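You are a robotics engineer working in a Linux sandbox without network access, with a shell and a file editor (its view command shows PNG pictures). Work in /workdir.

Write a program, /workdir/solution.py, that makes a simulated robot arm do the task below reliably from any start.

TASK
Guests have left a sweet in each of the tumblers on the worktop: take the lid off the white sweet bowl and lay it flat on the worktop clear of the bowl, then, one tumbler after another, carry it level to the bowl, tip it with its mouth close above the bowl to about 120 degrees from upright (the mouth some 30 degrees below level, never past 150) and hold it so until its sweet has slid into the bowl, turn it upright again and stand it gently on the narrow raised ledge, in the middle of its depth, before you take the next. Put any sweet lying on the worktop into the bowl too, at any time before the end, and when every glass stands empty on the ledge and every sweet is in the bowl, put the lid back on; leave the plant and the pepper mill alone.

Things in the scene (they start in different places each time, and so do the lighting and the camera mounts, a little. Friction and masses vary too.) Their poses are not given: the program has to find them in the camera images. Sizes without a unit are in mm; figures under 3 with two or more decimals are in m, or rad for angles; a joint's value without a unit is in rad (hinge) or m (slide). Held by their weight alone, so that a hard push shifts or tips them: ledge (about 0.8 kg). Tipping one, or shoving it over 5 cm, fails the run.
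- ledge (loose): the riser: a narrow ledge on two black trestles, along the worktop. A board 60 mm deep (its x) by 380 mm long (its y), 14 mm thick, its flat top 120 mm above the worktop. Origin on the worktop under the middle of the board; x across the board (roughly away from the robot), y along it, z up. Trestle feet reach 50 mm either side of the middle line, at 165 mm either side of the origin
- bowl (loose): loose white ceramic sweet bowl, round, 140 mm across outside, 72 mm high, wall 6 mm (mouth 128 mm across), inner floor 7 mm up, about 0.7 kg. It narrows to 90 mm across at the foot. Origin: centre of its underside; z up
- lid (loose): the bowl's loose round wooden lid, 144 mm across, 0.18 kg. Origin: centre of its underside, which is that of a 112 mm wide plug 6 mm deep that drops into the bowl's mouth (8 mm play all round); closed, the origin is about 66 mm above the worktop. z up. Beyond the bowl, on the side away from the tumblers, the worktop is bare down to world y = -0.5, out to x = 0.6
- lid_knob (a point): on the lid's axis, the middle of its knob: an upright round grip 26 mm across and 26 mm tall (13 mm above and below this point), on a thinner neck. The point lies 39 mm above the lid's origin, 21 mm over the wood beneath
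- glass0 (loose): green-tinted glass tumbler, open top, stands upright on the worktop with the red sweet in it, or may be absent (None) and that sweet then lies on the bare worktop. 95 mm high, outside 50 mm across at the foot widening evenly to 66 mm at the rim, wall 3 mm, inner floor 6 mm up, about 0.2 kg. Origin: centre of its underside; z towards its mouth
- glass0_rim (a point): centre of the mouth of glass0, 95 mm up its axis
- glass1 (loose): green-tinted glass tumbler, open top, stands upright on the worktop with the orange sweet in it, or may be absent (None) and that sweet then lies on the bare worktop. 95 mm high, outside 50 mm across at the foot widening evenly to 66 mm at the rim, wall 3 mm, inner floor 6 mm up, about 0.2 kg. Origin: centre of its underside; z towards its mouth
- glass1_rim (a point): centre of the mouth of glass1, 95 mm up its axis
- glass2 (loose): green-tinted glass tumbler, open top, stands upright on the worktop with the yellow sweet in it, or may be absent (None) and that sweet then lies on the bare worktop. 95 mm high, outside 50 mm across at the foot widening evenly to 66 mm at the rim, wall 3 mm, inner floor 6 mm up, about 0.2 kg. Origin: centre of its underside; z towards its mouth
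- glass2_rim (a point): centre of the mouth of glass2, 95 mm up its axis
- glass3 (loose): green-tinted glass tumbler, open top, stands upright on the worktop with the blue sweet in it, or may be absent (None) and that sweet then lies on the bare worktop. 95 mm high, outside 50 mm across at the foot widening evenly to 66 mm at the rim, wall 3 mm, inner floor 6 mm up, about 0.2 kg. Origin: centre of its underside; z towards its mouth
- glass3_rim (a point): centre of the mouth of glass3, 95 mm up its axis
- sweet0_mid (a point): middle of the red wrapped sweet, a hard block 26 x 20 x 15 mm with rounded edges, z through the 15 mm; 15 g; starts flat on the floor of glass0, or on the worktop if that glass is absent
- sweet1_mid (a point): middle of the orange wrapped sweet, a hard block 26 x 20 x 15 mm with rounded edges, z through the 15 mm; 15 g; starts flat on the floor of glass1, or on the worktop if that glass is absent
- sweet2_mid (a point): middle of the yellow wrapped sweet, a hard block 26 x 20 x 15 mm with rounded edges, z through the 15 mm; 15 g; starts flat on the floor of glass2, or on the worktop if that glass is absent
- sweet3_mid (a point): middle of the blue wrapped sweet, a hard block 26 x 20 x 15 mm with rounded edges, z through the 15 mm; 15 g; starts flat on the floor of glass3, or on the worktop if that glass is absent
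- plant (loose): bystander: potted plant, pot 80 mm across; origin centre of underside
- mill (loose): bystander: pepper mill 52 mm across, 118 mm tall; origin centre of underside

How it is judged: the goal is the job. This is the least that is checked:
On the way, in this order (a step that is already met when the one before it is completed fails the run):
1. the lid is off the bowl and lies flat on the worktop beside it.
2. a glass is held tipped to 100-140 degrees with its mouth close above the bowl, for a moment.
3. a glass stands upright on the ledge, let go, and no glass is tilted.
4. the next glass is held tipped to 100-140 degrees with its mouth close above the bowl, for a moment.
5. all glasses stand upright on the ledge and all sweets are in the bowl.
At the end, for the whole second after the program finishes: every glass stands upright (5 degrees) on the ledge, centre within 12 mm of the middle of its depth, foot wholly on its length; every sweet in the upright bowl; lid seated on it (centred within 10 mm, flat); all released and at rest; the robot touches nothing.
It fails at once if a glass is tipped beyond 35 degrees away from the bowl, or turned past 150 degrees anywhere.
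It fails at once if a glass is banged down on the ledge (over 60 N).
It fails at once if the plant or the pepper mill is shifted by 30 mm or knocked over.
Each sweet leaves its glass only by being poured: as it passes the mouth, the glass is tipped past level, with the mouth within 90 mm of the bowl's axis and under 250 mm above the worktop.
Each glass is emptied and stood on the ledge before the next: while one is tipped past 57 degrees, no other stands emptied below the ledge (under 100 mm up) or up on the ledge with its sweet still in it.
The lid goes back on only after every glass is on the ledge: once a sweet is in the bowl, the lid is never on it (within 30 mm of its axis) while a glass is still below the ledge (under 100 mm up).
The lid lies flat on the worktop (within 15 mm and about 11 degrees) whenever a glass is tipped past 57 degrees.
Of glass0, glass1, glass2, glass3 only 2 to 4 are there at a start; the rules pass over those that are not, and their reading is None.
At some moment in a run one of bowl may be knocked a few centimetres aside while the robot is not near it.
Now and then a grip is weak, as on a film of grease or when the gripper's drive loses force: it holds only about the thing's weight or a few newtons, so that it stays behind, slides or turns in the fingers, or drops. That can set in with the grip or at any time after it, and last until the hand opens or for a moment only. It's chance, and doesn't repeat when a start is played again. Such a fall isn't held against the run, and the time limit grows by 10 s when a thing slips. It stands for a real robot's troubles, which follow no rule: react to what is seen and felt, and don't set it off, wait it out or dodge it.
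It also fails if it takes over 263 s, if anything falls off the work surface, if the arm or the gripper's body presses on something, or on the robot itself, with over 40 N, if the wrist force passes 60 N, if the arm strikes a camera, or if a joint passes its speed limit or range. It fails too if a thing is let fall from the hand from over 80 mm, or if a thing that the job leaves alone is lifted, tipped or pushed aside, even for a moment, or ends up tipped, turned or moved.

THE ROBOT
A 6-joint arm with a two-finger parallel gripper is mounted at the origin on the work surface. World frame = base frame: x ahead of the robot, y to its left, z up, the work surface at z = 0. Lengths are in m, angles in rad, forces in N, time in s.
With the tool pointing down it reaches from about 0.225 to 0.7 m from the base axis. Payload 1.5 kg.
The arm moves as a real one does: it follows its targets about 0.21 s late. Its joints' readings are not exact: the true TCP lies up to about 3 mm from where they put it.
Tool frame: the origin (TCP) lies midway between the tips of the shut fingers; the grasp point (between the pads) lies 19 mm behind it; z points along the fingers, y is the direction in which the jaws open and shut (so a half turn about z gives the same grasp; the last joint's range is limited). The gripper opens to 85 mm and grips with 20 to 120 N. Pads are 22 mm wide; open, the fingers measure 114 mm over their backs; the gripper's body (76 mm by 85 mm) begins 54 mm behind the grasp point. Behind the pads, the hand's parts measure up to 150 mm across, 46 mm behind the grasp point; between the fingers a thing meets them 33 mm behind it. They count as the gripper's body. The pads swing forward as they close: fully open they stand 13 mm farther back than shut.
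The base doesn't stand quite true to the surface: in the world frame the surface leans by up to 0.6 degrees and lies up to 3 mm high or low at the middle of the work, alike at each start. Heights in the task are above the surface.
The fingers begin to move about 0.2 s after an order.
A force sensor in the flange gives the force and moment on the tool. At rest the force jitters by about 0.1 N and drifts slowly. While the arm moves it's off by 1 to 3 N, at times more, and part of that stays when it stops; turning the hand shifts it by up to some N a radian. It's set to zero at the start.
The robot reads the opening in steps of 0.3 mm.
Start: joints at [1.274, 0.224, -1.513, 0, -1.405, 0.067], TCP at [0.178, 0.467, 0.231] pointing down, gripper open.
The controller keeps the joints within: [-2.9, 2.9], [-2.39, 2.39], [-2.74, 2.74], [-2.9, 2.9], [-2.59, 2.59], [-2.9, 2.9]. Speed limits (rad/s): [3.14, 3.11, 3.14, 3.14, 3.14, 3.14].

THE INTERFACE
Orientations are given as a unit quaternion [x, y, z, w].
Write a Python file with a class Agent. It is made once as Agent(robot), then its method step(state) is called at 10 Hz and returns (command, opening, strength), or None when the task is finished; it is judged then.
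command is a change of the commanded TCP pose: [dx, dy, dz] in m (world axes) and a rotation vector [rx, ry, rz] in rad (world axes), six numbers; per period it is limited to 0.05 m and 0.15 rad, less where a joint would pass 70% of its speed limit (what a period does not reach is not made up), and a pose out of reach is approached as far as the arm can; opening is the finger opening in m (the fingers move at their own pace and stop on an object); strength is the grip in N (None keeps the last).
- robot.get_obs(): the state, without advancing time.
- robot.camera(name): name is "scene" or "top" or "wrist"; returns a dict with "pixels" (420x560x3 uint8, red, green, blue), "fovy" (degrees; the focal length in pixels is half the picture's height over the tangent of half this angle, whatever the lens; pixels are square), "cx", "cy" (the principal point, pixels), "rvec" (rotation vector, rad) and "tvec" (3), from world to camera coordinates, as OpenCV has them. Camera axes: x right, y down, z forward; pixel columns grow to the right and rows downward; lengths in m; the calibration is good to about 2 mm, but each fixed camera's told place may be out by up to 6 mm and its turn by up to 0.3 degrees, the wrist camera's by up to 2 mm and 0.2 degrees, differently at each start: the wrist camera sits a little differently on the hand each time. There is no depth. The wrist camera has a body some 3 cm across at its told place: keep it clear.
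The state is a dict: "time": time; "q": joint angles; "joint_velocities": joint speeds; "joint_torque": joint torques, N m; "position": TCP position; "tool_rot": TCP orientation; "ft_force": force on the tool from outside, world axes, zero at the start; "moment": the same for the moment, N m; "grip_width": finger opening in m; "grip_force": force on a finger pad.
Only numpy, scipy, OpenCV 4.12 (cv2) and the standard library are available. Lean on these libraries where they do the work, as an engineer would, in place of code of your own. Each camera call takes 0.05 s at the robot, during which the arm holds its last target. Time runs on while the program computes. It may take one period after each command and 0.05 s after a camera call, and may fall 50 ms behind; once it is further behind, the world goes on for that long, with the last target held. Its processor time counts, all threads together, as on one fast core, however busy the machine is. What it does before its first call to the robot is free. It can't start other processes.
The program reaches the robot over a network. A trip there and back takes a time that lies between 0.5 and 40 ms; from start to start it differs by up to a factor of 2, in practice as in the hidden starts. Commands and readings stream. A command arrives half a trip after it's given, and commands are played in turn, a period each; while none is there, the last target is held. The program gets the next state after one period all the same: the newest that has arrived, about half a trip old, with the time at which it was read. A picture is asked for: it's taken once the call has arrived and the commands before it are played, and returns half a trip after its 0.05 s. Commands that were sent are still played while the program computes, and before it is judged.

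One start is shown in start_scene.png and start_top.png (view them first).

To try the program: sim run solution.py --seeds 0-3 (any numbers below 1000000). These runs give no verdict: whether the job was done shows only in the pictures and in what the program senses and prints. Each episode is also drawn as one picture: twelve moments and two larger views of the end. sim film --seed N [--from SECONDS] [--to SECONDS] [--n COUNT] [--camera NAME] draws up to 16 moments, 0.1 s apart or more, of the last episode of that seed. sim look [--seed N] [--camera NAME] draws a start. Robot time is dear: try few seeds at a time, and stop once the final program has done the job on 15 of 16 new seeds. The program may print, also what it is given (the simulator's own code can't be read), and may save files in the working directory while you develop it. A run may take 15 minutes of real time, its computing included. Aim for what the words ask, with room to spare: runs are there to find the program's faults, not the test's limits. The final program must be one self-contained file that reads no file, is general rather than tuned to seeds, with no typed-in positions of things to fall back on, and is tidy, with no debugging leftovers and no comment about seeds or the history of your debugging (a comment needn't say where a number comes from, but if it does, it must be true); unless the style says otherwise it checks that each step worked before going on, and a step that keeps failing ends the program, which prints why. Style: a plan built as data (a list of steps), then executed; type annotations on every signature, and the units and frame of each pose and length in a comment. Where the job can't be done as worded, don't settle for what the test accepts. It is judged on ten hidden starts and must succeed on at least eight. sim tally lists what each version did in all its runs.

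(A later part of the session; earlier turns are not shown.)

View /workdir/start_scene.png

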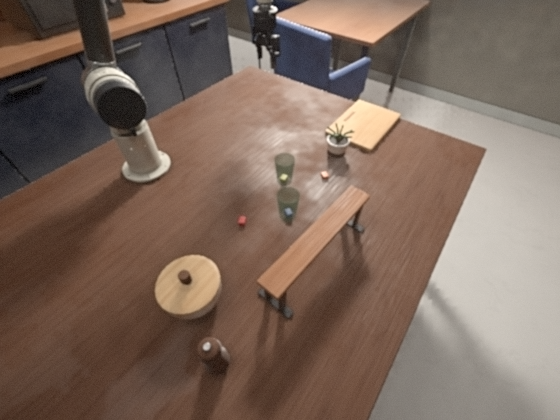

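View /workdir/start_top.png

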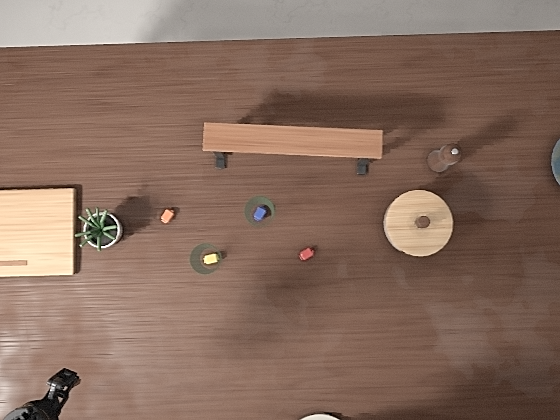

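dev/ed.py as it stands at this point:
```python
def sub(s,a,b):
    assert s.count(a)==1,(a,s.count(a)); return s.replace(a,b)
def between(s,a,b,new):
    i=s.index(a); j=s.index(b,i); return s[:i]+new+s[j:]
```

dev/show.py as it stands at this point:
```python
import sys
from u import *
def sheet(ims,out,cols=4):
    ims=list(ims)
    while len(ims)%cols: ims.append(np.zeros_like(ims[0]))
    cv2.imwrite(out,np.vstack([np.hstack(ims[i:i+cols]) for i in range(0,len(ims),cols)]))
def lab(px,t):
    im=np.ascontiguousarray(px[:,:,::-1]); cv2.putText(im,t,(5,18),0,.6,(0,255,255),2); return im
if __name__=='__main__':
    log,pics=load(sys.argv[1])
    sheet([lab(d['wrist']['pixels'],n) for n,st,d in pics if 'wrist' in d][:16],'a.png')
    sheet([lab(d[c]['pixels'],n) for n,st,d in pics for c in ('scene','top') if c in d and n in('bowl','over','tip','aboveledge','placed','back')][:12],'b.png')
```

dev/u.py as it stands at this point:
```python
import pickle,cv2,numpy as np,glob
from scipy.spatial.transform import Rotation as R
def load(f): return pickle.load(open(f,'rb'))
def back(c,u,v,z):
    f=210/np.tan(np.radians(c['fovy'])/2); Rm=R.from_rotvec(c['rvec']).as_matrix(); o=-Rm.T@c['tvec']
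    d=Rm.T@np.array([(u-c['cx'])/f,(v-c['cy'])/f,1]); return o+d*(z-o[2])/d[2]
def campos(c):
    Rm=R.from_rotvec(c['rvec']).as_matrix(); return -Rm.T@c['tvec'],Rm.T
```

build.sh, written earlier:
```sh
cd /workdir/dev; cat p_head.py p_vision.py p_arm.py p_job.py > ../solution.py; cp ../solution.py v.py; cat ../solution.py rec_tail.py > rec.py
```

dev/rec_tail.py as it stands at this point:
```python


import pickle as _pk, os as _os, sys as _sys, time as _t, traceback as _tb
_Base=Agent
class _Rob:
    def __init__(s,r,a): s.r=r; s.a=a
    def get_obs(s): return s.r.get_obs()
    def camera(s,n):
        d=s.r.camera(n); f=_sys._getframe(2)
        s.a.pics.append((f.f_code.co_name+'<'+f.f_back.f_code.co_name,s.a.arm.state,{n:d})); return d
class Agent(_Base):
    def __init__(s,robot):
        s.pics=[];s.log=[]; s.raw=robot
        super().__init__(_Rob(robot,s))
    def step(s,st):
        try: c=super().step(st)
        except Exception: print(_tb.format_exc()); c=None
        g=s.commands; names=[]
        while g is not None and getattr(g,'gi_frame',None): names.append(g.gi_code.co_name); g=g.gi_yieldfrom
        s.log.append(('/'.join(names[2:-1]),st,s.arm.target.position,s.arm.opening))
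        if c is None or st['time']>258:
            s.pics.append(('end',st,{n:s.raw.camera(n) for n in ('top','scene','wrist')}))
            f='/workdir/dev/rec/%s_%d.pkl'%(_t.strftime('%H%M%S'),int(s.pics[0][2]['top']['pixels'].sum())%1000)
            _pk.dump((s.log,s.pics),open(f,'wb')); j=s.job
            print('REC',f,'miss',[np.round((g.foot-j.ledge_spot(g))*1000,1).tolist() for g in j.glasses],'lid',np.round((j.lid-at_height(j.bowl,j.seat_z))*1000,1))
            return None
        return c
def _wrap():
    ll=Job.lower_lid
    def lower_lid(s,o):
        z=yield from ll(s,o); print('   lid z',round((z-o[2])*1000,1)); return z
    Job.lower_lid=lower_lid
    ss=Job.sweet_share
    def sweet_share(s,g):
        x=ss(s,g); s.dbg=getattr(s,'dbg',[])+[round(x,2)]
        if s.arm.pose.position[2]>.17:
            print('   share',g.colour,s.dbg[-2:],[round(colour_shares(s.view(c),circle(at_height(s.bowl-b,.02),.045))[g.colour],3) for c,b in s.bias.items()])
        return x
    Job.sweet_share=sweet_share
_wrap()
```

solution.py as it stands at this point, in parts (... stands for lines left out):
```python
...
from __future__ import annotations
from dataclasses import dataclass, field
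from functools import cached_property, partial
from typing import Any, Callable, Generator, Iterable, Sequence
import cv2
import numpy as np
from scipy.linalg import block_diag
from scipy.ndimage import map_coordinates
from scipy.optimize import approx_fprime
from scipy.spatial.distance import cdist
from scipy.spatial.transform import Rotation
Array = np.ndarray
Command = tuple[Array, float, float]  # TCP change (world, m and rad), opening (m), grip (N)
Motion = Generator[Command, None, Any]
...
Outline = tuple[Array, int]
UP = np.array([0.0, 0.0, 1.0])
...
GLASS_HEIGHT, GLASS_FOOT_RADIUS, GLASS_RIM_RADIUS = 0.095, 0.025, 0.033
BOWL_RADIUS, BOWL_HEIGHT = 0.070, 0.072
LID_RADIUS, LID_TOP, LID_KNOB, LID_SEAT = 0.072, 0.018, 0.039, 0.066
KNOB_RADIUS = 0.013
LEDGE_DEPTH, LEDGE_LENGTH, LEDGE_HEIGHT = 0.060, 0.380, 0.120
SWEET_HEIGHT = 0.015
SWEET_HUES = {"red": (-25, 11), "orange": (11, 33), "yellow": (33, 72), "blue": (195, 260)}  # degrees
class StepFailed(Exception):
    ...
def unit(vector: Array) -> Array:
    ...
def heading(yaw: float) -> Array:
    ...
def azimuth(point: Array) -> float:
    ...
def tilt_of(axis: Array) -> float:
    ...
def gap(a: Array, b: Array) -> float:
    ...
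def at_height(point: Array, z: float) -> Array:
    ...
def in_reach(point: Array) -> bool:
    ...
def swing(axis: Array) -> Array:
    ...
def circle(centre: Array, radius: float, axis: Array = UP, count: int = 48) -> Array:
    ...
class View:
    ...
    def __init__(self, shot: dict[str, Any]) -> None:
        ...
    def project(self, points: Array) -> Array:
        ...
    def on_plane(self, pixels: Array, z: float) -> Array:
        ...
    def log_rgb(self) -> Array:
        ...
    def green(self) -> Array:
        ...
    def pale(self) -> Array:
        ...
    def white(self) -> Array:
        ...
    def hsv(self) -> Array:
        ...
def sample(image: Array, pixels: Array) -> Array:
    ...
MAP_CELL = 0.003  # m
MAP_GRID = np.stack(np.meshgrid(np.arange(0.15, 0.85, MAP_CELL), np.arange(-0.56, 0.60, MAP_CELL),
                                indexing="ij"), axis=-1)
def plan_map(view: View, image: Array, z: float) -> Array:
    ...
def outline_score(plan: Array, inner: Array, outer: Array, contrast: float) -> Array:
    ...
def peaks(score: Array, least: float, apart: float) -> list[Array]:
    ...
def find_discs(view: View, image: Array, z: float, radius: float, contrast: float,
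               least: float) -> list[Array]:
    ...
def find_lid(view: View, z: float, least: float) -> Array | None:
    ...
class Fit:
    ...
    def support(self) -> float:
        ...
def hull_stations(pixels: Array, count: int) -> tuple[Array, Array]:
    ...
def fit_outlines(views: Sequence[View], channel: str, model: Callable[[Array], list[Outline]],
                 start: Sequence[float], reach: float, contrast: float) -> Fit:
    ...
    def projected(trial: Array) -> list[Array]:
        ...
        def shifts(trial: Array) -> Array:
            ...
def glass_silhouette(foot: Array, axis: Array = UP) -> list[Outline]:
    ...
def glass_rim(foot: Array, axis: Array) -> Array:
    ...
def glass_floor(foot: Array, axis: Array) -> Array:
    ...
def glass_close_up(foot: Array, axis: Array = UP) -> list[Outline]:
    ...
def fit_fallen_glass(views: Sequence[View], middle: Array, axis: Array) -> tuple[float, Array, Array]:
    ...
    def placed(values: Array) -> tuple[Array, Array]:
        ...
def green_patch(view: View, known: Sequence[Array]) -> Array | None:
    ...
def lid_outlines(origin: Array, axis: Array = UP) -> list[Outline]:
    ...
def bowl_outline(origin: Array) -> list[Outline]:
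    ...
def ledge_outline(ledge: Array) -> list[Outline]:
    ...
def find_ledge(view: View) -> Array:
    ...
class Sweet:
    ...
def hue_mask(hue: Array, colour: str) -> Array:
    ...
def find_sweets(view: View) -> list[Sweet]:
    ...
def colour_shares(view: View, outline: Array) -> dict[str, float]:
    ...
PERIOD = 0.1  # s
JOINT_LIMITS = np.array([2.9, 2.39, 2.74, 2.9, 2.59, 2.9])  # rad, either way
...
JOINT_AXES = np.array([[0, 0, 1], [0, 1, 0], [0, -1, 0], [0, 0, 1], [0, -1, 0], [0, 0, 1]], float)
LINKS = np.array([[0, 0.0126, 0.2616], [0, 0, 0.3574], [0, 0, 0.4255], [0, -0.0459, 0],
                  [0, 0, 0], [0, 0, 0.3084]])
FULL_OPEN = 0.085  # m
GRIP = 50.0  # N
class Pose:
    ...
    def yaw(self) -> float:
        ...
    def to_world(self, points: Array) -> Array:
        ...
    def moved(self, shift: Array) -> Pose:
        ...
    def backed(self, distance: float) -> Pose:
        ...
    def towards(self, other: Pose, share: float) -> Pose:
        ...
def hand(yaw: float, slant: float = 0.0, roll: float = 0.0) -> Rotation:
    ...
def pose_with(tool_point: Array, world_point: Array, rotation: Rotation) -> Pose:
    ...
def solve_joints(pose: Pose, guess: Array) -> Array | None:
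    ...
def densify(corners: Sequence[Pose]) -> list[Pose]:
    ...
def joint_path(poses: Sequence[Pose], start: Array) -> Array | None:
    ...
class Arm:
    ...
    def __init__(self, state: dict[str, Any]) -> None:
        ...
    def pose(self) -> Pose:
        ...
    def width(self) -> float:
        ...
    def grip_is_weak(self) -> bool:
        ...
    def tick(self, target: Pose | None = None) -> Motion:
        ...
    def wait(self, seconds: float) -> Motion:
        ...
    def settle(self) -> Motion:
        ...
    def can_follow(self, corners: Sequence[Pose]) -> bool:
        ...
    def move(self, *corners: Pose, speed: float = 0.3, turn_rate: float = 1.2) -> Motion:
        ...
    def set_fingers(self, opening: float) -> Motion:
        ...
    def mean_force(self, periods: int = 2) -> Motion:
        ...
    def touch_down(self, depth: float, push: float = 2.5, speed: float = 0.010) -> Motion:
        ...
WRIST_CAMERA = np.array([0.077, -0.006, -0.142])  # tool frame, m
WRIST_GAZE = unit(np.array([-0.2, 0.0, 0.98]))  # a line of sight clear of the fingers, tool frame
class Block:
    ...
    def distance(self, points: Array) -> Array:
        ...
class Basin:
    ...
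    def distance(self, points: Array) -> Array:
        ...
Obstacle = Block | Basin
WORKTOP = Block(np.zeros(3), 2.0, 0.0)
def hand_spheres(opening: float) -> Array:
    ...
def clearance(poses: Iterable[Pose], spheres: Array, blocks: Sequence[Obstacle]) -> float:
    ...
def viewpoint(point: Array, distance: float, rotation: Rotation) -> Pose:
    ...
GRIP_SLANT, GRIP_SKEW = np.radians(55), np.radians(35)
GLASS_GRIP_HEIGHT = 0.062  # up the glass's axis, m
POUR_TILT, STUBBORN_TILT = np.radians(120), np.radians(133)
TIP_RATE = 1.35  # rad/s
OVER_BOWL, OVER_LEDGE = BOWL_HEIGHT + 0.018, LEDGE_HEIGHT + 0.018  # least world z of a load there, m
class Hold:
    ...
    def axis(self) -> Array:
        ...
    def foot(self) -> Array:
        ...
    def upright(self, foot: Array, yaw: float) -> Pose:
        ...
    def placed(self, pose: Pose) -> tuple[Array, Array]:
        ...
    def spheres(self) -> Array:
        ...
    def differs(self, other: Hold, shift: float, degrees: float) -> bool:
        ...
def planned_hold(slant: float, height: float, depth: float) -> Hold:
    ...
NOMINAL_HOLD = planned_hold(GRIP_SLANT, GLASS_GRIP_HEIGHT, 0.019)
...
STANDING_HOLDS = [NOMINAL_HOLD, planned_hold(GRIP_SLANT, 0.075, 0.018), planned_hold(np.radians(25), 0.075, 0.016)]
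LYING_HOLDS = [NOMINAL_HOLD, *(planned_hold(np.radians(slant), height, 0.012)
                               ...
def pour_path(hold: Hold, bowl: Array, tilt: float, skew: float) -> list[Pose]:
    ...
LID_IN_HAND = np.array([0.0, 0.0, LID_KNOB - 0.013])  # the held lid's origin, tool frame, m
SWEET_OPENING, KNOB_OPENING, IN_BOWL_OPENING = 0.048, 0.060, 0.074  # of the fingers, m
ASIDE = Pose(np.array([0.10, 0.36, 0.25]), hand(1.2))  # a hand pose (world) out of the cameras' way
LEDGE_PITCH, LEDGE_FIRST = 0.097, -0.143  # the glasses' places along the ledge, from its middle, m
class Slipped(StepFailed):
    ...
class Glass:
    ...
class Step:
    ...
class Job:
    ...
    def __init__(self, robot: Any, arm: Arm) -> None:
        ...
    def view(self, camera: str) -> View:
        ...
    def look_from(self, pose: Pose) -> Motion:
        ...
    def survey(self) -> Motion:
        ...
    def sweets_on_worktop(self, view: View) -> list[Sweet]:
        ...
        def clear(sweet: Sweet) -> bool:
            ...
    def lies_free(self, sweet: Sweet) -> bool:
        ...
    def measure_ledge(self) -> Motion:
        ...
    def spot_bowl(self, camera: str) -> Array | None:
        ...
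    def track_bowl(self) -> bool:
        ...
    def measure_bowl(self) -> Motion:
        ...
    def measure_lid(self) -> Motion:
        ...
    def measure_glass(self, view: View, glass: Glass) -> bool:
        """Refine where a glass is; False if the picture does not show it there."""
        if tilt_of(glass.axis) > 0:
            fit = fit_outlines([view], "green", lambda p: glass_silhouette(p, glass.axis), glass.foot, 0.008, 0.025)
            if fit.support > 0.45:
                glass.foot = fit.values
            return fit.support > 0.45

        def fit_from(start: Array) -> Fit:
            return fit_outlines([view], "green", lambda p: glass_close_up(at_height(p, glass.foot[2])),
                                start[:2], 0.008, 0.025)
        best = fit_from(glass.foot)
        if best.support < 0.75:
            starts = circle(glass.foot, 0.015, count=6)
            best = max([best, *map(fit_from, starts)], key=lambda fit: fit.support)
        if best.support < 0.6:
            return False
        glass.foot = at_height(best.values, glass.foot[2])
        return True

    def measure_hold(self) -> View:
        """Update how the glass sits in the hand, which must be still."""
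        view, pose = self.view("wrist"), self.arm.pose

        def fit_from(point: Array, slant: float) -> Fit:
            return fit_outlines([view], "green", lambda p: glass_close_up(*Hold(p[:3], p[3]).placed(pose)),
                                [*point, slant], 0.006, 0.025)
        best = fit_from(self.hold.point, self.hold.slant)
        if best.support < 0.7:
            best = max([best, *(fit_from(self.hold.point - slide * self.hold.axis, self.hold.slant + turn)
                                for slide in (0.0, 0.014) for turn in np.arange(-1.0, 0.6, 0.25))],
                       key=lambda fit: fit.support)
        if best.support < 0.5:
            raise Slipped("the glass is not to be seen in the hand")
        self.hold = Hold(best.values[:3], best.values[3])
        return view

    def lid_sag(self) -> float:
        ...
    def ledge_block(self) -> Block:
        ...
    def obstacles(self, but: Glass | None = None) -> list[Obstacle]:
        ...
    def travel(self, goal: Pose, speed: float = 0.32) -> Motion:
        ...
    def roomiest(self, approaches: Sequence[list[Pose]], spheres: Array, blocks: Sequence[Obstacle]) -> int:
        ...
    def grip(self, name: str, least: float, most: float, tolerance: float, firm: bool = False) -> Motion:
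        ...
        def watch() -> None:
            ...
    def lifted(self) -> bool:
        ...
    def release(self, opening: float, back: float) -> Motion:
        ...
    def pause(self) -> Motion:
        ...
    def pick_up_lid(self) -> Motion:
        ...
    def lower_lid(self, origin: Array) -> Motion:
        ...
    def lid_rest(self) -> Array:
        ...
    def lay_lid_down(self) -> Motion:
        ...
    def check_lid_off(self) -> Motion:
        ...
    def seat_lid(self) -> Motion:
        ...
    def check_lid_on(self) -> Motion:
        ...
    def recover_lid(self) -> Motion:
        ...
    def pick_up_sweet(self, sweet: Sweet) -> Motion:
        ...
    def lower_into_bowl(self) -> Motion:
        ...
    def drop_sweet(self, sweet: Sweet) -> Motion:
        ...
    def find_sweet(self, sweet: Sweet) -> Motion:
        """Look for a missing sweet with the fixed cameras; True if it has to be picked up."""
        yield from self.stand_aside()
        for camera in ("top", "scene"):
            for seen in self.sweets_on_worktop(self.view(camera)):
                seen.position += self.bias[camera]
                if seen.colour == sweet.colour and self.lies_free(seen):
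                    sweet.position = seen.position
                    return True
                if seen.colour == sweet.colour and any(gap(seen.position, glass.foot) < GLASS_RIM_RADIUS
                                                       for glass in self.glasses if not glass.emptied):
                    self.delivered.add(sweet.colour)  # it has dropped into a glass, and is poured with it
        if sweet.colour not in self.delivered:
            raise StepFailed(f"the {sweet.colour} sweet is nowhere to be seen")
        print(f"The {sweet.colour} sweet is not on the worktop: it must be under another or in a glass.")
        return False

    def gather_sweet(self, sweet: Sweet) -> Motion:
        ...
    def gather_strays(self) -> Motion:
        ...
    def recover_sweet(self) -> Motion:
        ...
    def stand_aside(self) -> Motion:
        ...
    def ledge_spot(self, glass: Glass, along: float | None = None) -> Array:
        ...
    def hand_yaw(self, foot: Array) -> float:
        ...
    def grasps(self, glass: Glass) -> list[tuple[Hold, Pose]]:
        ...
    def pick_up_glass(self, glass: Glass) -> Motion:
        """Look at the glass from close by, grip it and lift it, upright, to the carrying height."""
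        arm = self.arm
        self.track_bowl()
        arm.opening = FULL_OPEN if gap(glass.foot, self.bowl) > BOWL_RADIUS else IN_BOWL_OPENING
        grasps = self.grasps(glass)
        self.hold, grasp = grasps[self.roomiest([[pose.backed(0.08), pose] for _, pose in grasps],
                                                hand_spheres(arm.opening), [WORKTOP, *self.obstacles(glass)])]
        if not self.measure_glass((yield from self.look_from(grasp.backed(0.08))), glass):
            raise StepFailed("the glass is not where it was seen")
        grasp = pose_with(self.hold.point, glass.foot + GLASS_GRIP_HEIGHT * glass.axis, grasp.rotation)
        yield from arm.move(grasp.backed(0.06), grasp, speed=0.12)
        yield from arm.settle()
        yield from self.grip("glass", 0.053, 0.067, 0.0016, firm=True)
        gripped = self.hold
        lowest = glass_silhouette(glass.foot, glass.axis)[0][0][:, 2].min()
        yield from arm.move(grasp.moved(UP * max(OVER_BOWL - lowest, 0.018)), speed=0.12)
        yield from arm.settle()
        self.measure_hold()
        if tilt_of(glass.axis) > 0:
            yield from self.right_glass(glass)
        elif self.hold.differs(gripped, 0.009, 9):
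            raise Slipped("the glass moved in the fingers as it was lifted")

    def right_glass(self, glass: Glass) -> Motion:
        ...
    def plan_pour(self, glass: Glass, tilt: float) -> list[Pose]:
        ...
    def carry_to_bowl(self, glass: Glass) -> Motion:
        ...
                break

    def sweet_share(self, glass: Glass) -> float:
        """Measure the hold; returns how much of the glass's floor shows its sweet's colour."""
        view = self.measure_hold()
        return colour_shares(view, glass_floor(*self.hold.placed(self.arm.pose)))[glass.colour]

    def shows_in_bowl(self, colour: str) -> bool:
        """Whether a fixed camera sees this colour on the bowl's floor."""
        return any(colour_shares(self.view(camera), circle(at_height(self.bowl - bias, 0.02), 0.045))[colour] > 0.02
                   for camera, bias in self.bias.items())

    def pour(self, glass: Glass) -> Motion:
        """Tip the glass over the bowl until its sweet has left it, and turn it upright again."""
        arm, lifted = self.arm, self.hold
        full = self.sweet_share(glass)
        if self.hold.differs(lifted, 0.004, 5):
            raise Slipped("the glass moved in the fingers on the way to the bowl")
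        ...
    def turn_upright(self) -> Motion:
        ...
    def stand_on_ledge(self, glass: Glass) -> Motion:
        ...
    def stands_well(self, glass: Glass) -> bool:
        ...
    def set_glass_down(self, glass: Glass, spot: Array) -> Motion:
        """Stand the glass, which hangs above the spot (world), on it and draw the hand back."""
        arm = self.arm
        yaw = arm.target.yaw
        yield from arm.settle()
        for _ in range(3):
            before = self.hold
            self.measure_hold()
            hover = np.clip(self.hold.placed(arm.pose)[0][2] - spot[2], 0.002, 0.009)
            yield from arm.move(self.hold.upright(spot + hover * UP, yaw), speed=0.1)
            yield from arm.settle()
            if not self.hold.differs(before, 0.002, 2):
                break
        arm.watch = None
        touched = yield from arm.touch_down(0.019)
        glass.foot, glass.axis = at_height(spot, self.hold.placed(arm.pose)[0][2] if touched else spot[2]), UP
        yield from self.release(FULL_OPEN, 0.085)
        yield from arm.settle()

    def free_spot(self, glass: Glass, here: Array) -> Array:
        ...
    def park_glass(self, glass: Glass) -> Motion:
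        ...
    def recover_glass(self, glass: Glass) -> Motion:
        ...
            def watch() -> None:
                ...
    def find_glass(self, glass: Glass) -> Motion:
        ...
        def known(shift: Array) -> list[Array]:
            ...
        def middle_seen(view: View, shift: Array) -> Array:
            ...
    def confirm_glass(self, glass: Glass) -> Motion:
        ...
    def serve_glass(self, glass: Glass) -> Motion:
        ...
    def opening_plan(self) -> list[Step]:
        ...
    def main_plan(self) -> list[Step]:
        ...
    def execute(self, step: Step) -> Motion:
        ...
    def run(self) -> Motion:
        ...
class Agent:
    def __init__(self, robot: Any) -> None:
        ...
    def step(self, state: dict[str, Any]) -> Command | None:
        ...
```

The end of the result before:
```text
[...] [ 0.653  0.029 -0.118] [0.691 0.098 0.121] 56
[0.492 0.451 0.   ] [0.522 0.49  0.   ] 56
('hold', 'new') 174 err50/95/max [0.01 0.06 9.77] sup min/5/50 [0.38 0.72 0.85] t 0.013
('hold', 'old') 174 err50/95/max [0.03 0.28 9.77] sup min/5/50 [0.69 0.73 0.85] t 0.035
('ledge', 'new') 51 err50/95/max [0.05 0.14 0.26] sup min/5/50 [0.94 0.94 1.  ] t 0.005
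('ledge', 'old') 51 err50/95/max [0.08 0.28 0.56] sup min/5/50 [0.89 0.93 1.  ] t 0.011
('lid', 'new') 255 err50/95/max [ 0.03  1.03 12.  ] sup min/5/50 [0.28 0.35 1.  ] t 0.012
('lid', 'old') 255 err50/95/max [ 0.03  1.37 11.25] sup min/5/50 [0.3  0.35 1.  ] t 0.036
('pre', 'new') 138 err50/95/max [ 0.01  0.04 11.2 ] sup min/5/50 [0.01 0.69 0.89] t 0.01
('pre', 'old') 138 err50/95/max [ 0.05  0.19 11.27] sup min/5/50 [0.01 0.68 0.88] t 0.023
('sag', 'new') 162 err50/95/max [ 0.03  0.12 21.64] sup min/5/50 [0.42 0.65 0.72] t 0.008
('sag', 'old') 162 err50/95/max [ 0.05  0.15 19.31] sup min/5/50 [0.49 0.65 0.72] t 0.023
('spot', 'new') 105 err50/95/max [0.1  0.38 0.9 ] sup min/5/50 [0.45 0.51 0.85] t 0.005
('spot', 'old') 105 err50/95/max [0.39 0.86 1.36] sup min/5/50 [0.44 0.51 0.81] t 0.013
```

```bash
cd /workdir/dev; python3 - <<'E'
from ed import *
s=open('p_job.py').read()
s=sub(s,'''        if best.support < 0.6:
            return False''','''        if best.support < 0.5:
            return False''')
open('p_job.py','w').write(s)
E
sed -i 's/at_height(j.bowl,j.seat_z)/at_height(j.bowl,j.seat_z or 0)/' rec_tail.py; . ./build.sh; cd ..; sim run dev/rec.py --seeds 207-210 | grep -v "done: \(surv\|meas\|see that gl\)"
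```

```text
seed 207: ran (133.39 s, 0.6 s of it while the program computed)
  peaks (forces smoothed over 0.04 s; joint_speed as a share of its limit): {'wrist_N': 10.99, 'joint_speed': 0.52}
  printed:
       lid z 0.1
     17.5 s  done: take the lid off
       share orange [0.36, 0.14] [0.101, 0.097]
     43.9 s  done: empty the glass with the orange sweet and stand it on the ledge
       share yellow [0.38, 0.01] [0.036, 0.077]
     67.6 s  done: empty the glass with the yellow sweet and stand it on the ledge
       share blue [0.37, 0.0] [0.081, 0.066]
     91.8 s  done: empty the glass with the blue sweet and stand it on the ledge
       share red [0.24, 0.0] [0.071, 0.128]
    116.0 s  done: empty the glass with the red sweet and stand it on the ledge
    118.5 s  done: see that every sweet is in the bowl
       lid z 0.1
    131.8 s  done: put the lid back on
    REC /workdir/dev/rec/091841_108.pkl miss [[-1.0, 1.2, 0.0], [-0.2, 0.2, 1.0], [0.3, 0.7, 1.5], [-0.1, 0.4, 3.0]] lid [0.6 0.7 0.6]
seed 208: ran (127.48 s, 0.12 s of it while the program computed)
  peaks (forces smoothed over 0.04 s; joint_speed as a share of its limit): {'wrist_N': 19.59, 'joint_speed': 0.51}
  printed:
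       lid z 1.6
     17.6 s  done: take the lid off
     39.6 s  done: put the loose yellow sweet in the bowl
       share blue [0.39, 0.0] [0.083, 0.064]
     63.0 s  done: empty the glass with the blue sweet and stand it on the ledge
       share orange [0.41, 0.0] [0.091, 0.121]
     85.4 s  done: empty the glass with the orange sweet and stand it on the ledge
       share red [0.33, 0.0] [0.006, 0.087]
    109.6 s  done: empty the glass with the red sweet and stand it on the ledge
    112.0 s  done: see that every sweet is in the bowl
       lid z -0.5
    125.9 s  done: put the lid back on
    REC /workdir/dev/rec/091824_468.pkl miss [[0.3, 0.4, 1.0], [0.2, 0.6, 1.4], [0.4, 0.7, 2.9]] lid [-0.1 -1.6 -0.1]
seed 209: ran (135.53 s, 0.12 s of it while the program computed)
  peaks (forces smoothed over 0.04 s; joint_speed as a share of its limit): {'wrist_N': 18.83, 'joint_speed': 0.51}
  printed:
       lid z 1.5
     17.3 s  done: take the lid off
       share red [0.35, 0.0] [0.046, 0.133]
     44.5 s  done: empty the glass with the red sweet and stand it on the ledge
       share orange [0.35, 0.14] [0.086, 0.079]
     68.0 s  done: empty the glass with the orange sweet and stand it on the ledge
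       share blue [0.36, 0.0] [0.003, 0.067]
     92.6 s  done: empty the glass with the blue sweet and stand it on the ledge
       share yellow [0.35, 0.0] [0.003, 0.052]
    117.5 s  done: empty the glass with the yellow sweet and stand it on the ledge
    119.9 s  done: see that every sweet is in the bowl
       lid z -0.6
    134.0 s  done: put the lid back on
    REC /workdir/dev/rec/091844_448.pkl miss [[-0.3, 1.2, -0.8], [-0.3, 0.0, -0.6], [-0.3, 1.9, 0.3], [-1.9, 1.7, 2.0]] lid [ 0.4 -0.1 -0.1]
seed 210: ran (136.4 s, 0.19 s of it while the program computed)
  peaks (forces smoothed over 0.04 s; joint_speed as a share of its limit): {'wrist_N': 18.19, 'joint_speed': 0.52}
  printed:
       lid z 0.5
     17.5 s  done: take the lid off
       share yellow [0.4, 0.05] [0.08, 0.11]
     44.5 s  done: empty the glass with the yellow sweet and stand it on the ledge
       share red [0.36, 0.07] [0.08, 0.027]
     68.6 s  done: empty the glass with the red sweet and stand it on the ledge
       share blue [0.37, 0.07] [0.072, 0.073]
     92.9 s  done: empty the glass with the blue sweet and stand it on the ledge
       share orange [0.4, 0.03] [0.075, 0.137]
    118.8 s  done: empty the glass with the orange sweet and stand it on the ledge
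    121.2 s  done: see that every sweet is in the bowl
       lid z -0.2
    134.8 s  done: put the lid back on
    REC /workdir/dev/rec/091900_271.pkl miss [[-0.9, 1.1, -2.1], [-1.3, 2.3, -1.2], [0.6, 0.9, -1.0], [0.2, 1.3, -0.2]] lid [-0.7 -1.4  0.3]
seed 207 drawn, picture: /workdir/pics/film_82_207.png
seed 208 drawn, picture: /workdir/pics/film_82_208.png
seed 209 drawn, picture: /workdir/pics/film_82_209.png
seed 210 drawn, picture: /workdir/pics/film_82_210.png
4 run
```

```bash
cd /workdir/dev; . ./build.sh
mk i1.py "[('stand_on_ledge/move',24,4,.012),('turn_upright/move',5,0,0),('turn_upright/settle',1,0,0),('stand_on_ledge/move',3,1,.0025),('turn_upright/settle',1,0,0),('stand_on_ledge/move',14,1,.0025)]"
mk i2.py "[('carry_to_bowl/move',10,6,.012)]"; echo "POUR_TILT=np.radians(88)" >> i2.py
cd ..; sim run dev/i1.py --seeds 1 > dev/o1 & sim run dev/i2.py --seeds 2 > dev/o2 ; wait; cat dev/o1 dev/o2 | grep -v "done: \(surv\|meas\|see that gl\)"
```

```text
seed 1: stopped at 201.53 s: the program stopped with an error, or used up its computing time (201.53 s, 0.69 s of it while the program computed)
  peaks (forces smoothed over 0.04 s; joint_speed as a share of its limit): {'wrist_N': 14.27, 'joint_speed': 0.52}
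  printed:
    Traceback (most recent call last):
      File "/workdir/dev/i1.py", line 1585, in step
        c=super().step(st)
      File "/workdir/dev/i1.py", line 1560, in step
        _pk.dump((s.log,s.pics),open(f,'wb')); j=s.job
        ~~~~~~~~^^^^^^^^^^^^^^^^^^^^^^^^^^^^^
    OSError: [Errno 27] File too large
       lid z 1.1
     17.4 s  done: take the lid off
       share red [0.31, 0.0] [0.046, 0.121]
    INJECT 38.0 ('stand_on_ledge/move', 24, 4, 0.012)
     38.3 s  failed: empty the glass with the red sweet and stand it on the ledge: the glass slips in the fingers
     47.2 s  failed: empty the glass with the red sweet and stand it on the ledge: the glass is not where it was seen
     55.1 s  failed: empty the glass with the red sweet and stand it on the ledge: there is no room for the hand
     86.9 s  done: empty the glass with the red sweet and stand it on the ledge
    INJECT 100.2 ('turn_upright/move', 5, 0, 0)
    INJECT 102.5 ('turn_upright/settle', 1, 0, 0)
       share blue [0.37, 0.01] [0.076, 0.05]
    INJECT 103.4 ('stand_on_ledge/move', 3, 1, 0.0025)
    103.7 s  failed: empty the glass with the blue sweet and stand it on the ledge: the glass slips in the fingers
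    125.3 s  done: empty the glass with the blue sweet and stand it on the ledge
    INJECT 141.3 ('turn_upright/settle', 1, 0, 0)
       share yellow [0.34, 0.01] [0.048, 0.091]
    INJECT 143.3 ('stand_on_ledge/move', 14, 1, 0.0025)
    143.6 s  failed: empty the glass with the yellow sweet and stand it on the ledge: the glass slips in the fingers
    160.2 s  done: empty the glass with the yellow sweet and stand it on the ledge
       share orange [0.32, 0.03] [0.075, 0.131]
    185.1 s  done: empty the glass with the orange sweet and stand it on the ledge
    187.6 s  done: see that every sweet is in the bowl
       lid z 0.0
    201.3 s  done: put the lid back on
seed 1 drawn, picture: /workdir/pics/film_83_1.png
1 run
seed 2: ran (169.31 s, 0.68 s of it while the program computed)
  peaks (forces smoothed over 0.04 s; joint_speed as a share of its limit): {'wrist_N': 15.04, 'joint_speed': 0.53}
  printed:
      9.1 s  failed: take the lid off: the lid slid down in the fingers
       lid z 0.5
     23.9 s  done: take the lid off
     46.9 s  done: put the loose blue sweet in the bowl
     63.9 s  done: put the loose orange sweet in the bowl
    INJECT 71.9 ('carry_to_bowl/move', 10, 6, 0.012)
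     72.2 s  failed: empty the glass with the yellow sweet and stand it on the ledge: the glass slips in the fingers
     72.7 s  the glass is not to be seen in the hand
       share yellow [0.38, 0.38] [0.024, 0.0]
    113.5 s  done: empty the glass with the yellow sweet and stand it on the ledge
       share red [0.27, 0.25] [0.007, 0.0]
       share red [0.25, 0.0] [0.007, 0.104]
    145.1 s  done: empty the glass with the red sweet and stand it on the ledge
    The yellow sweet is not on the worktop: it must be under another or in a glass.
    151.9 s  done: see that every sweet is in the bowl
       lid z 0.1
    167.7 s  done: put the lid back on
    REC /workdir/dev/rec/092423_489.pkl miss [[-1.1, 2.5, -0.7], [-0.1, 0.9, 0.3]] lid [-0.1 -1.1  0.1]
seed 2 drawn, picture: /workdir/pics/film_84_2.png
1 run
```

```bash
cd /workdir; sim film --seed 1 --from 37.6 --to 75 --n 16 --camera scene; sim film --seed 1 --from 37.6 --to 66 --n 16 --camera wrist; ls -t pics | head -2
```

```text
picture: /workdir/pics/part_2_1.png
picture: /workdir/pics/part_3_1.png
part_3_1.png
part_2_1.png
```

View /workdir/pics/part_3_1.png

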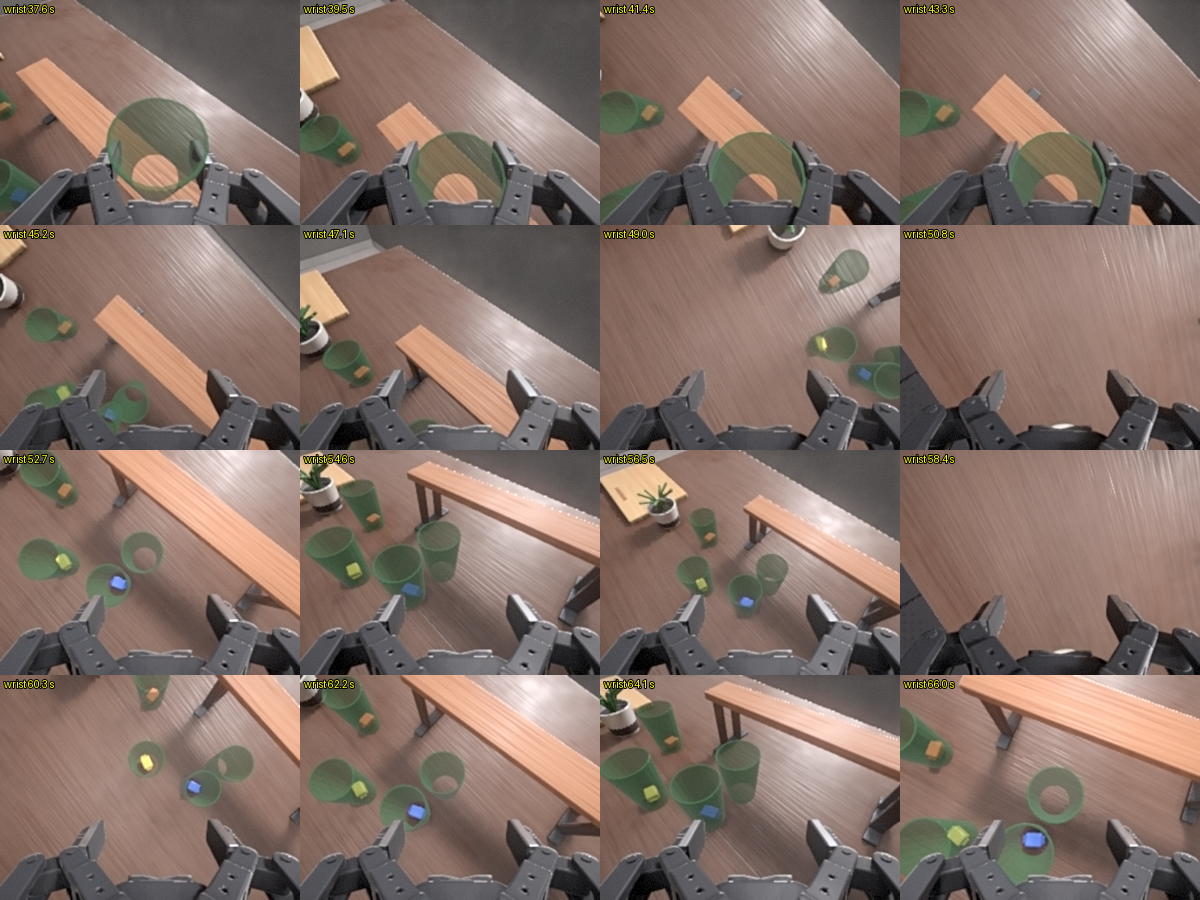

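```bash
cd /workdir/dev; rm -f rec/0924[3-9]* rec/0925*; ls -la rec | tail -3; . ./build.sh
mk i1.py "[('stand_on_ledge/move',24,4,.012)]"; sed -i "s/st\['time'\]>258/st['time']>43/" i1.py; sim run i1.py --seeds 1 | tail -4; f=$(ls -t rec/* | head -1); cp $f drop.pkl; cat > t15.py <<'E'
from show import *
from v import *
np.set_printoptions(precision=2,suppress=True,linewidth=170)
log,pics=load('drop.pkl'); ims=[]
for n,st,d in pics:
    if n.startswith('measure_hold') and st['time']>38:
        v=View(d['wrist']); P=Pose(st['position'],R.from_quat(st['tool_rot'])); H=NOMINAL_HOLD
        m=lambda p:glass_close_up(*Hold(p[:3],p[3]).placed(P))
        fits=[fit_outlines([v],'green',m,[*(H.point-s*H.axis-b*UP),H.slant+t],.006,.025) for s in(0,.012,.024) for b in (0,.012) for t in np.arange(-1,.6,.25)]
        fits.sort(key=lambda f:-f.supports.mean()); print(st['time'],n,st['grip_width'])
        for F in fits[:5]+[max(fits,key=lambda f:f.support)]: print('   ',F.values[:3]*1000,np.degrees(F.values[3]).round(),F.supports,Hold(F.values[:3],F.values[3]).placed(P)[0]*1000)
        im=lab(np.dstack([np.clip((v.green+.15)/.6*255,0,255).astype(np.uint8)]*3),n)
        for o,_ in m(fits[0].values):
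            for p in v.project(o): cv2.circle(im,tuple(np.rint(p).astype(int)),1,(0,0,255),-1)
        ims+=[im]
sheet(ims[:4],'a.png')
E
python3 t15.py
```

View /workdir/dev/a.png

```text
-rw-r--r-- 1 agent agent 62183690 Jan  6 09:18 091844_448.pkl
-rw-r--r-- 1 agent agent 53019122 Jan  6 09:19 091900_271.pkl
-rw-r--r-- 1 agent agent 65912833 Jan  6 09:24 092423_489.pkl
     38.3 s  failed: empty the glass with the red sweet and stand it on the ledge: the glass slips in the fingers
    REC /workdir/dev/rec/092622_951.pkl miss [[-220.3, -201.4, -120.0], [-147.7, -21.5, -120.0], [-229.1, 180.3, -120.0], [-144.6, 390.9, -120.0]] lid [-104.6 -205.6  -64. ]
seed 1 drawn, picture: /workdir/dev/pics/film_85_1.png
1 run
38.9417 measure_hold<park_glass 0.063848
    [-13.66  -1.06 -12.24] 19.0 [0.56 0.56 0.15] [682.49 167.6  134.73]
    [-13.65  -1.07 -12.27] 19.0 [0.55 0.56 0.15] [682.47 167.59 134.75]
    [-13.66  -1.05 -12.23] 19.0 [0.55 0.56 0.15] [682.48 167.58 134.71]
    [-26.73  -0.79 -19.11] 53.0 [0.45 0.45 0.34] [653.65 129.21 117.58]
    [-26.81  -0.73 -18.93] 53.0 [0.45 0.45 0.34] [653.75 129.24 117.41]
    [-13.66  -1.06 -12.24] 19.0 [0.56 0.56 0.15] [682.49 167.6  134.73]
40.7167 measure_hold<set_glass_down 0.063848
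    [-13.35  -0.92 -12.34] 19.0 [0.61 0.57 0.15] [662.14 165.69 138.67]
    [-13.36  -0.9  -12.29] 19.0 [0.6  0.59 0.15] [662.15 165.67 138.61]
    [-13.4   -0.91 -12.24] 19.0 [0.61 0.57 0.15] [662.13 165.66 138.56]
    [-13.39  -0.91 -12.31] 19.0 [0.61 0.57 0.14] [662.1  165.63 138.63]
    [-13.39  -0.91 -12.28] 19.0 [0.6  0.57 0.15] [662.11 165.65 138.6 ]
    [-13.35  -0.92 -12.34] 19.0 [0.61 0.57 0.15] [662.14 165.69 138.67]
```

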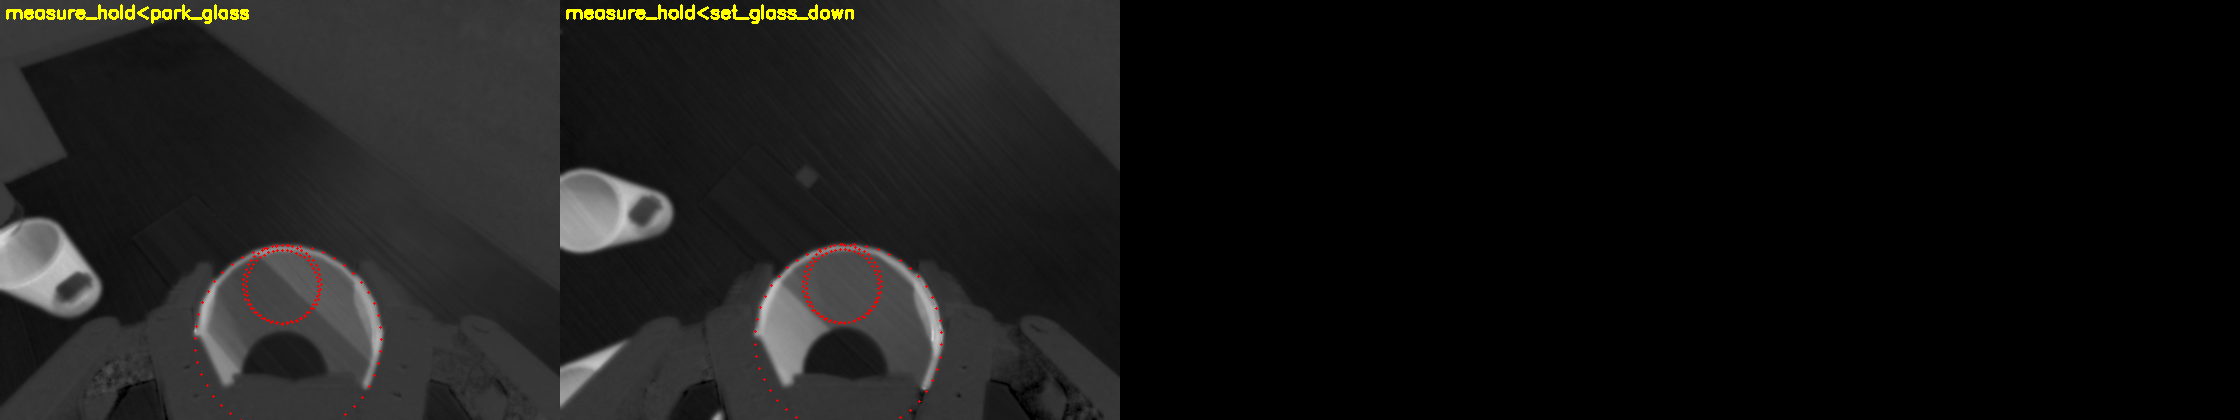

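```bash
cd /workdir/dev; rm -rf pics; python3 - <<'E'
from ed import *
s=open('p_job.py').read()
s=between(s,"        best = fit_from(self.hold.point, self.hold.slant)","            raise Slipped(\"the glass is not to be seen",'''
        def merit(fit: Fit) -> float:
            """The rim alone fits two ways; the floor and the least turn tell which is right."""
            rim, _, floor = fit.supports
            return rim + 1.5 * floor - 0.2 * abs(fit.values[3] - self.hold.slant)

        best = fit_from(self.hold.point, self.hold.slant)
        if best.support < 0.7:
            best = max([best, *(fit_from(self.hold.point - slide * self.hold.axis, self.hold.slant + turn)
                                for slide in (0.0, 0.012, 0.024) for turn in np.arange(-1.0, 0.6, 0.25))], key=merit)
        if best.support < 0.4:
''')
s=between(s,"        touched = yield from arm.touch_down(0.019)","        yield from self.release(FULL_OPEN, 0.085)",'''        if not (yield from arm.touch_down(0.019)):
            # A weak grip lets the glass ride up in the fingers without a push being felt.
            yield from arm.settle()
            self.measure_hold()
            if self.hold.placed(arm.pose)[0][2] < spot[2] - 0.006:
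                raise StepFailed("there is nothing under the glass")
        glass.foot, glass.axis = at_height(spot, self.hold.placed(arm.pose)[0][2]), UP
''')
s=between(s,"    def shows_in_bowl(","    def pour(",'''    def shows_in_bowl(self, colour: str) -> bool:
        """Whether the scene camera, which looks in under a raised glass, sees the colour in the bowl."""
        floor = circle(at_height(self.bowl - self.bias["scene"], 0.02), 0.045)
        return colour_shares(self.view("scene"), floor)[colour] > 0.025

''')
s=between(s,'''        print(f"The {sweet.colour} sweet is not on the worktop''',"        return False",'''        if not self.shows_in_bowl(sweet.colour):
            print(f"The {sweet.colour} sweet is not to be seen: taking it to be under another or in a glass.")
''')
open('p_job.py','w').write(s)
E
. ./build.sh; python3 - <<'E'
from u import *
from v import *
log,pics=load('drop.pkl')
for n,st,d in pics:
    if n.startswith('measure_hold') and st['time']>38:
        class Rb:
            def camera(s,n): return d[n]
        j=Job(Rb(),Arm(st)); j.measure_hold(); print(j.hold,np.degrees(j.hold.slant))
E
sed -i "s/s.a.pics.append((f.f_code.co_name/'spot' in f.f_code.co_name or s.a.pics.append((f.f_code.co_name/" rec_tail.py; . ./build.sh
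mk i1.py "[('stand_on_ledge/move',24,4,.012)]";  sed -i "s/st\['time'\]>258/st['time']>75/" i1.py
mk i2.py "[]"; echo "POUR_TILT=np.radians(88)" >> i2.py
cd ..; sim run dev/i1.py --seeds 1 > dev/o1 & sim run dev/i2.py --seeds 2 > dev/o2 ; wait; cat dev/o1 dev/o2 | grep -v "done: \(surv\|meas\|see that gl\)"
```

```text
seed 1: ran (43.45 s, 0.98 s of it while the program computed)
  peaks (forces smoothed over 0.04 s; joint_speed as a share of its limit): {'wrist_N': 13.44, 'joint_speed': 0.52}
  printed:
       lid z 0.7
     17.4 s  done: take the lid off
       share red [0.31, 0.01] [0.05, 0.067]
    INJECT 37.9 ('stand_on_ledge/move', 24, 4, 0.012)
     38.2 s  failed: empty the glass with the red sweet and stand it on the ledge: the glass slips in the fingers
     38.7 s  the glass is not to be seen in the hand
     39.3 s  failed: empty the glass with the red sweet and stand it on the ledge: the glass is not to be seen in the hand
     39.6 s  the glass is not to be seen in the hand
     40.2 s  failed: empty the glass with the red sweet and stand it on the ledge: the glass is not to be seen in the hand
     40.5 s  the glass is not to be seen in the hand
     41.1 s  failed: empty the glass with the red sweet and stand it on the ledge: the glass is not to be seen in the hand
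     41.4 s  the glass is not to be seen in the hand
     42.0 s  failed: empty the glass with the red sweet and stand it on the ledge: the glass is not to be seen in the hand
    Giving up: could not empty the glass with the red sweet and stand it on the ledge in 5 tries.
    REC /workdir/dev/rec/092751_951.pkl miss [[-220.4, -201.4, -120.0], [-147.7, -21.5, -120.0], [-229.1, 180.3, -120.0], [-144.6, 390.9, -120.0]] lid [-104.5 -205.7  -63.9]
seed 1 drawn, picture: /workdir/pics/film_86_1.png
1 run
seed 2: ran (145.1 s, 0.11 s of it while the program computed)
  peaks (forces smoothed over 0.04 s; joint_speed as a share of its limit): {'wrist_N': 15.24, 'joint_speed': 0.51}
  printed:
       lid z 0.7
     17.4 s  done: take the lid off
     40.5 s  done: put the loose blue sweet in the bowl
     57.4 s  done: put the loose orange sweet in the bowl
       share yellow [0.4, 0.37] [0.019, 0.0]
       share yellow [0.37, 0.16] [0.055, 0.156]
     89.2 s  done: empty the glass with the yellow sweet and stand it on the ledge
       share red [0.27, 0.25] [0.007, 0.0]
       share red [0.25, 0.0] [0.0, 0.097]
    120.8 s  done: empty the glass with the red sweet and stand it on the ledge
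    The blue sweet is not to be seen: taking it to be under another or in a glass.
    127.7 s  done: see that every sweet is in the bowl
       lid z 0.2
    143.5 s  done: put the lid back on
    REC /workdir/dev/rec/092942_489.pkl miss [[-0.1, 1.3, -1.1], [-0.1, 1.0, 0.2]] lid [-0.  -1.   0.3]
seed 2 drawn, picture: /workdir/pics/film_87_2.png
1 run
Traceback (most recent call last):
  File "<stdin>", line 8, in <module>
  File "/workdir/dev/v.py", line 936, in measure_hold
    raise Slipped("the glass is not to be seen in the hand")
v.Slipped: the glass is not to be seen in the hand
```

```bash
cd /workdir/dev; cat > t16.py <<'E'
from show import *
from v import *
np.set_printoptions(precision=2,suppress=True,linewidth=170)
ims=[]
for f in ('drop.pkl','rec/092751_951.pkl'):
  log,pics=load(f)
  for n,st,d in [p for p in pics if p[0].startswith('measure_hold') and p[1]['time']>38][:1]:
        v=View(d['wrist']); P=Pose(st['position'],R.from_quat(st['tool_rot'])); H=NOMINAL_HOLD
        m=lambda p:glass_close_up(*Hold(p[:3],p[3]).placed(P))
        for reach,sl in ((.006,(0,.012,.024)),(.012,(0,.012,.024))):
            fits=[(fit_outlines([v],'green',m,[*(H.point-s*H.axis),H.slant+t],reach,.025),s,t) for s in sl for t in np.arange(-1,.6,.25)]
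            fits.sort(key=lambda f:-(f[0].supports[0]+1.5*f[0].supports[2]-.2*abs(f[0].values[3]-H.slant))); print(f,reach)
            for F,s,t in fits[:4]: print('   ',s,t,F.values[:3]*1000,np.degrees(F.values[3]).round(),F.supports)
        ims.append(lab(v.rgb,n))
log,pics=load('rec/092942_489.pkl')
ims+=[lab(d['wrist']['pixels'],'%.0f'%st['time']) for n,st,d in pics if n=='look_from<measure_bowl'][-2:]
sheet(ims,'a.png')
E
python3 t16.py
```

View /workdir/dev/a.png

```text
drop.pkl 0.006
    0.024 0.25 [ -4.9   -0.61 -19.85] 70.0 [0.07 0.04 0.51]
    0 0.25 [ -5.01  -0.58 -19.76] 70.0 [0.06 0.01 0.51]
    0.012 0.25 [ -5.4   -0.68 -19.09] 70.0 [0.06 0.01 0.5 ]
    0.024 -0.5 [-13.66  -1.05 -12.23] 19.0 [0.55 0.56 0.15]
drop.pkl 0.012
    0.024 0.25 [-26.74  -0.7  -19.07] 53.0 [0.46 0.46 0.34]
    0.024 0.0 [-26.73  -0.72 -19.06] 53.0 [0.45 0.45 0.34]
    0 0.0 [-26.95  -0.66 -18.59] 53.0 [0.45 0.45 0.33]
    0.012 0.0 [-26.79  -0.73 -18.93] 53.0 [0.44 0.44 0.33]
rec/092751_951.pkl 0.006
    0.012 0.25 [ -4.13  -0.6  -19.67] 69.0 [0.06 0.   0.51]
    0 0.25 [ -4.18  -0.57 -19.76] 69.0 [0.04 0.   0.51]
    0.024 0.25 [ -4.08  -0.59 -19.92] 69.0 [0.04 0.   0.51]
    0.012 -0.75 [-13.46  -0.99 -12.13] 19.0 [0.57 0.57 0.16]
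rec/092751_951.pkl 0.012
    0.012 0.0 [-26.52  -0.77 -18.65] 53.0 [0.45 0.45 0.33]
    0.024 0.25 [-26.68  -0.2  -17.75] 53.0 [0.46 0.46 0.31]
    0.024 0.0 [-26.49  -0.66 -18.64] 53.0 [0.46 0.46 0.31]
    0 0.0 [-26.95   0.23 -16.99] 53.0 [0.41 0.41 0.3 ]
```

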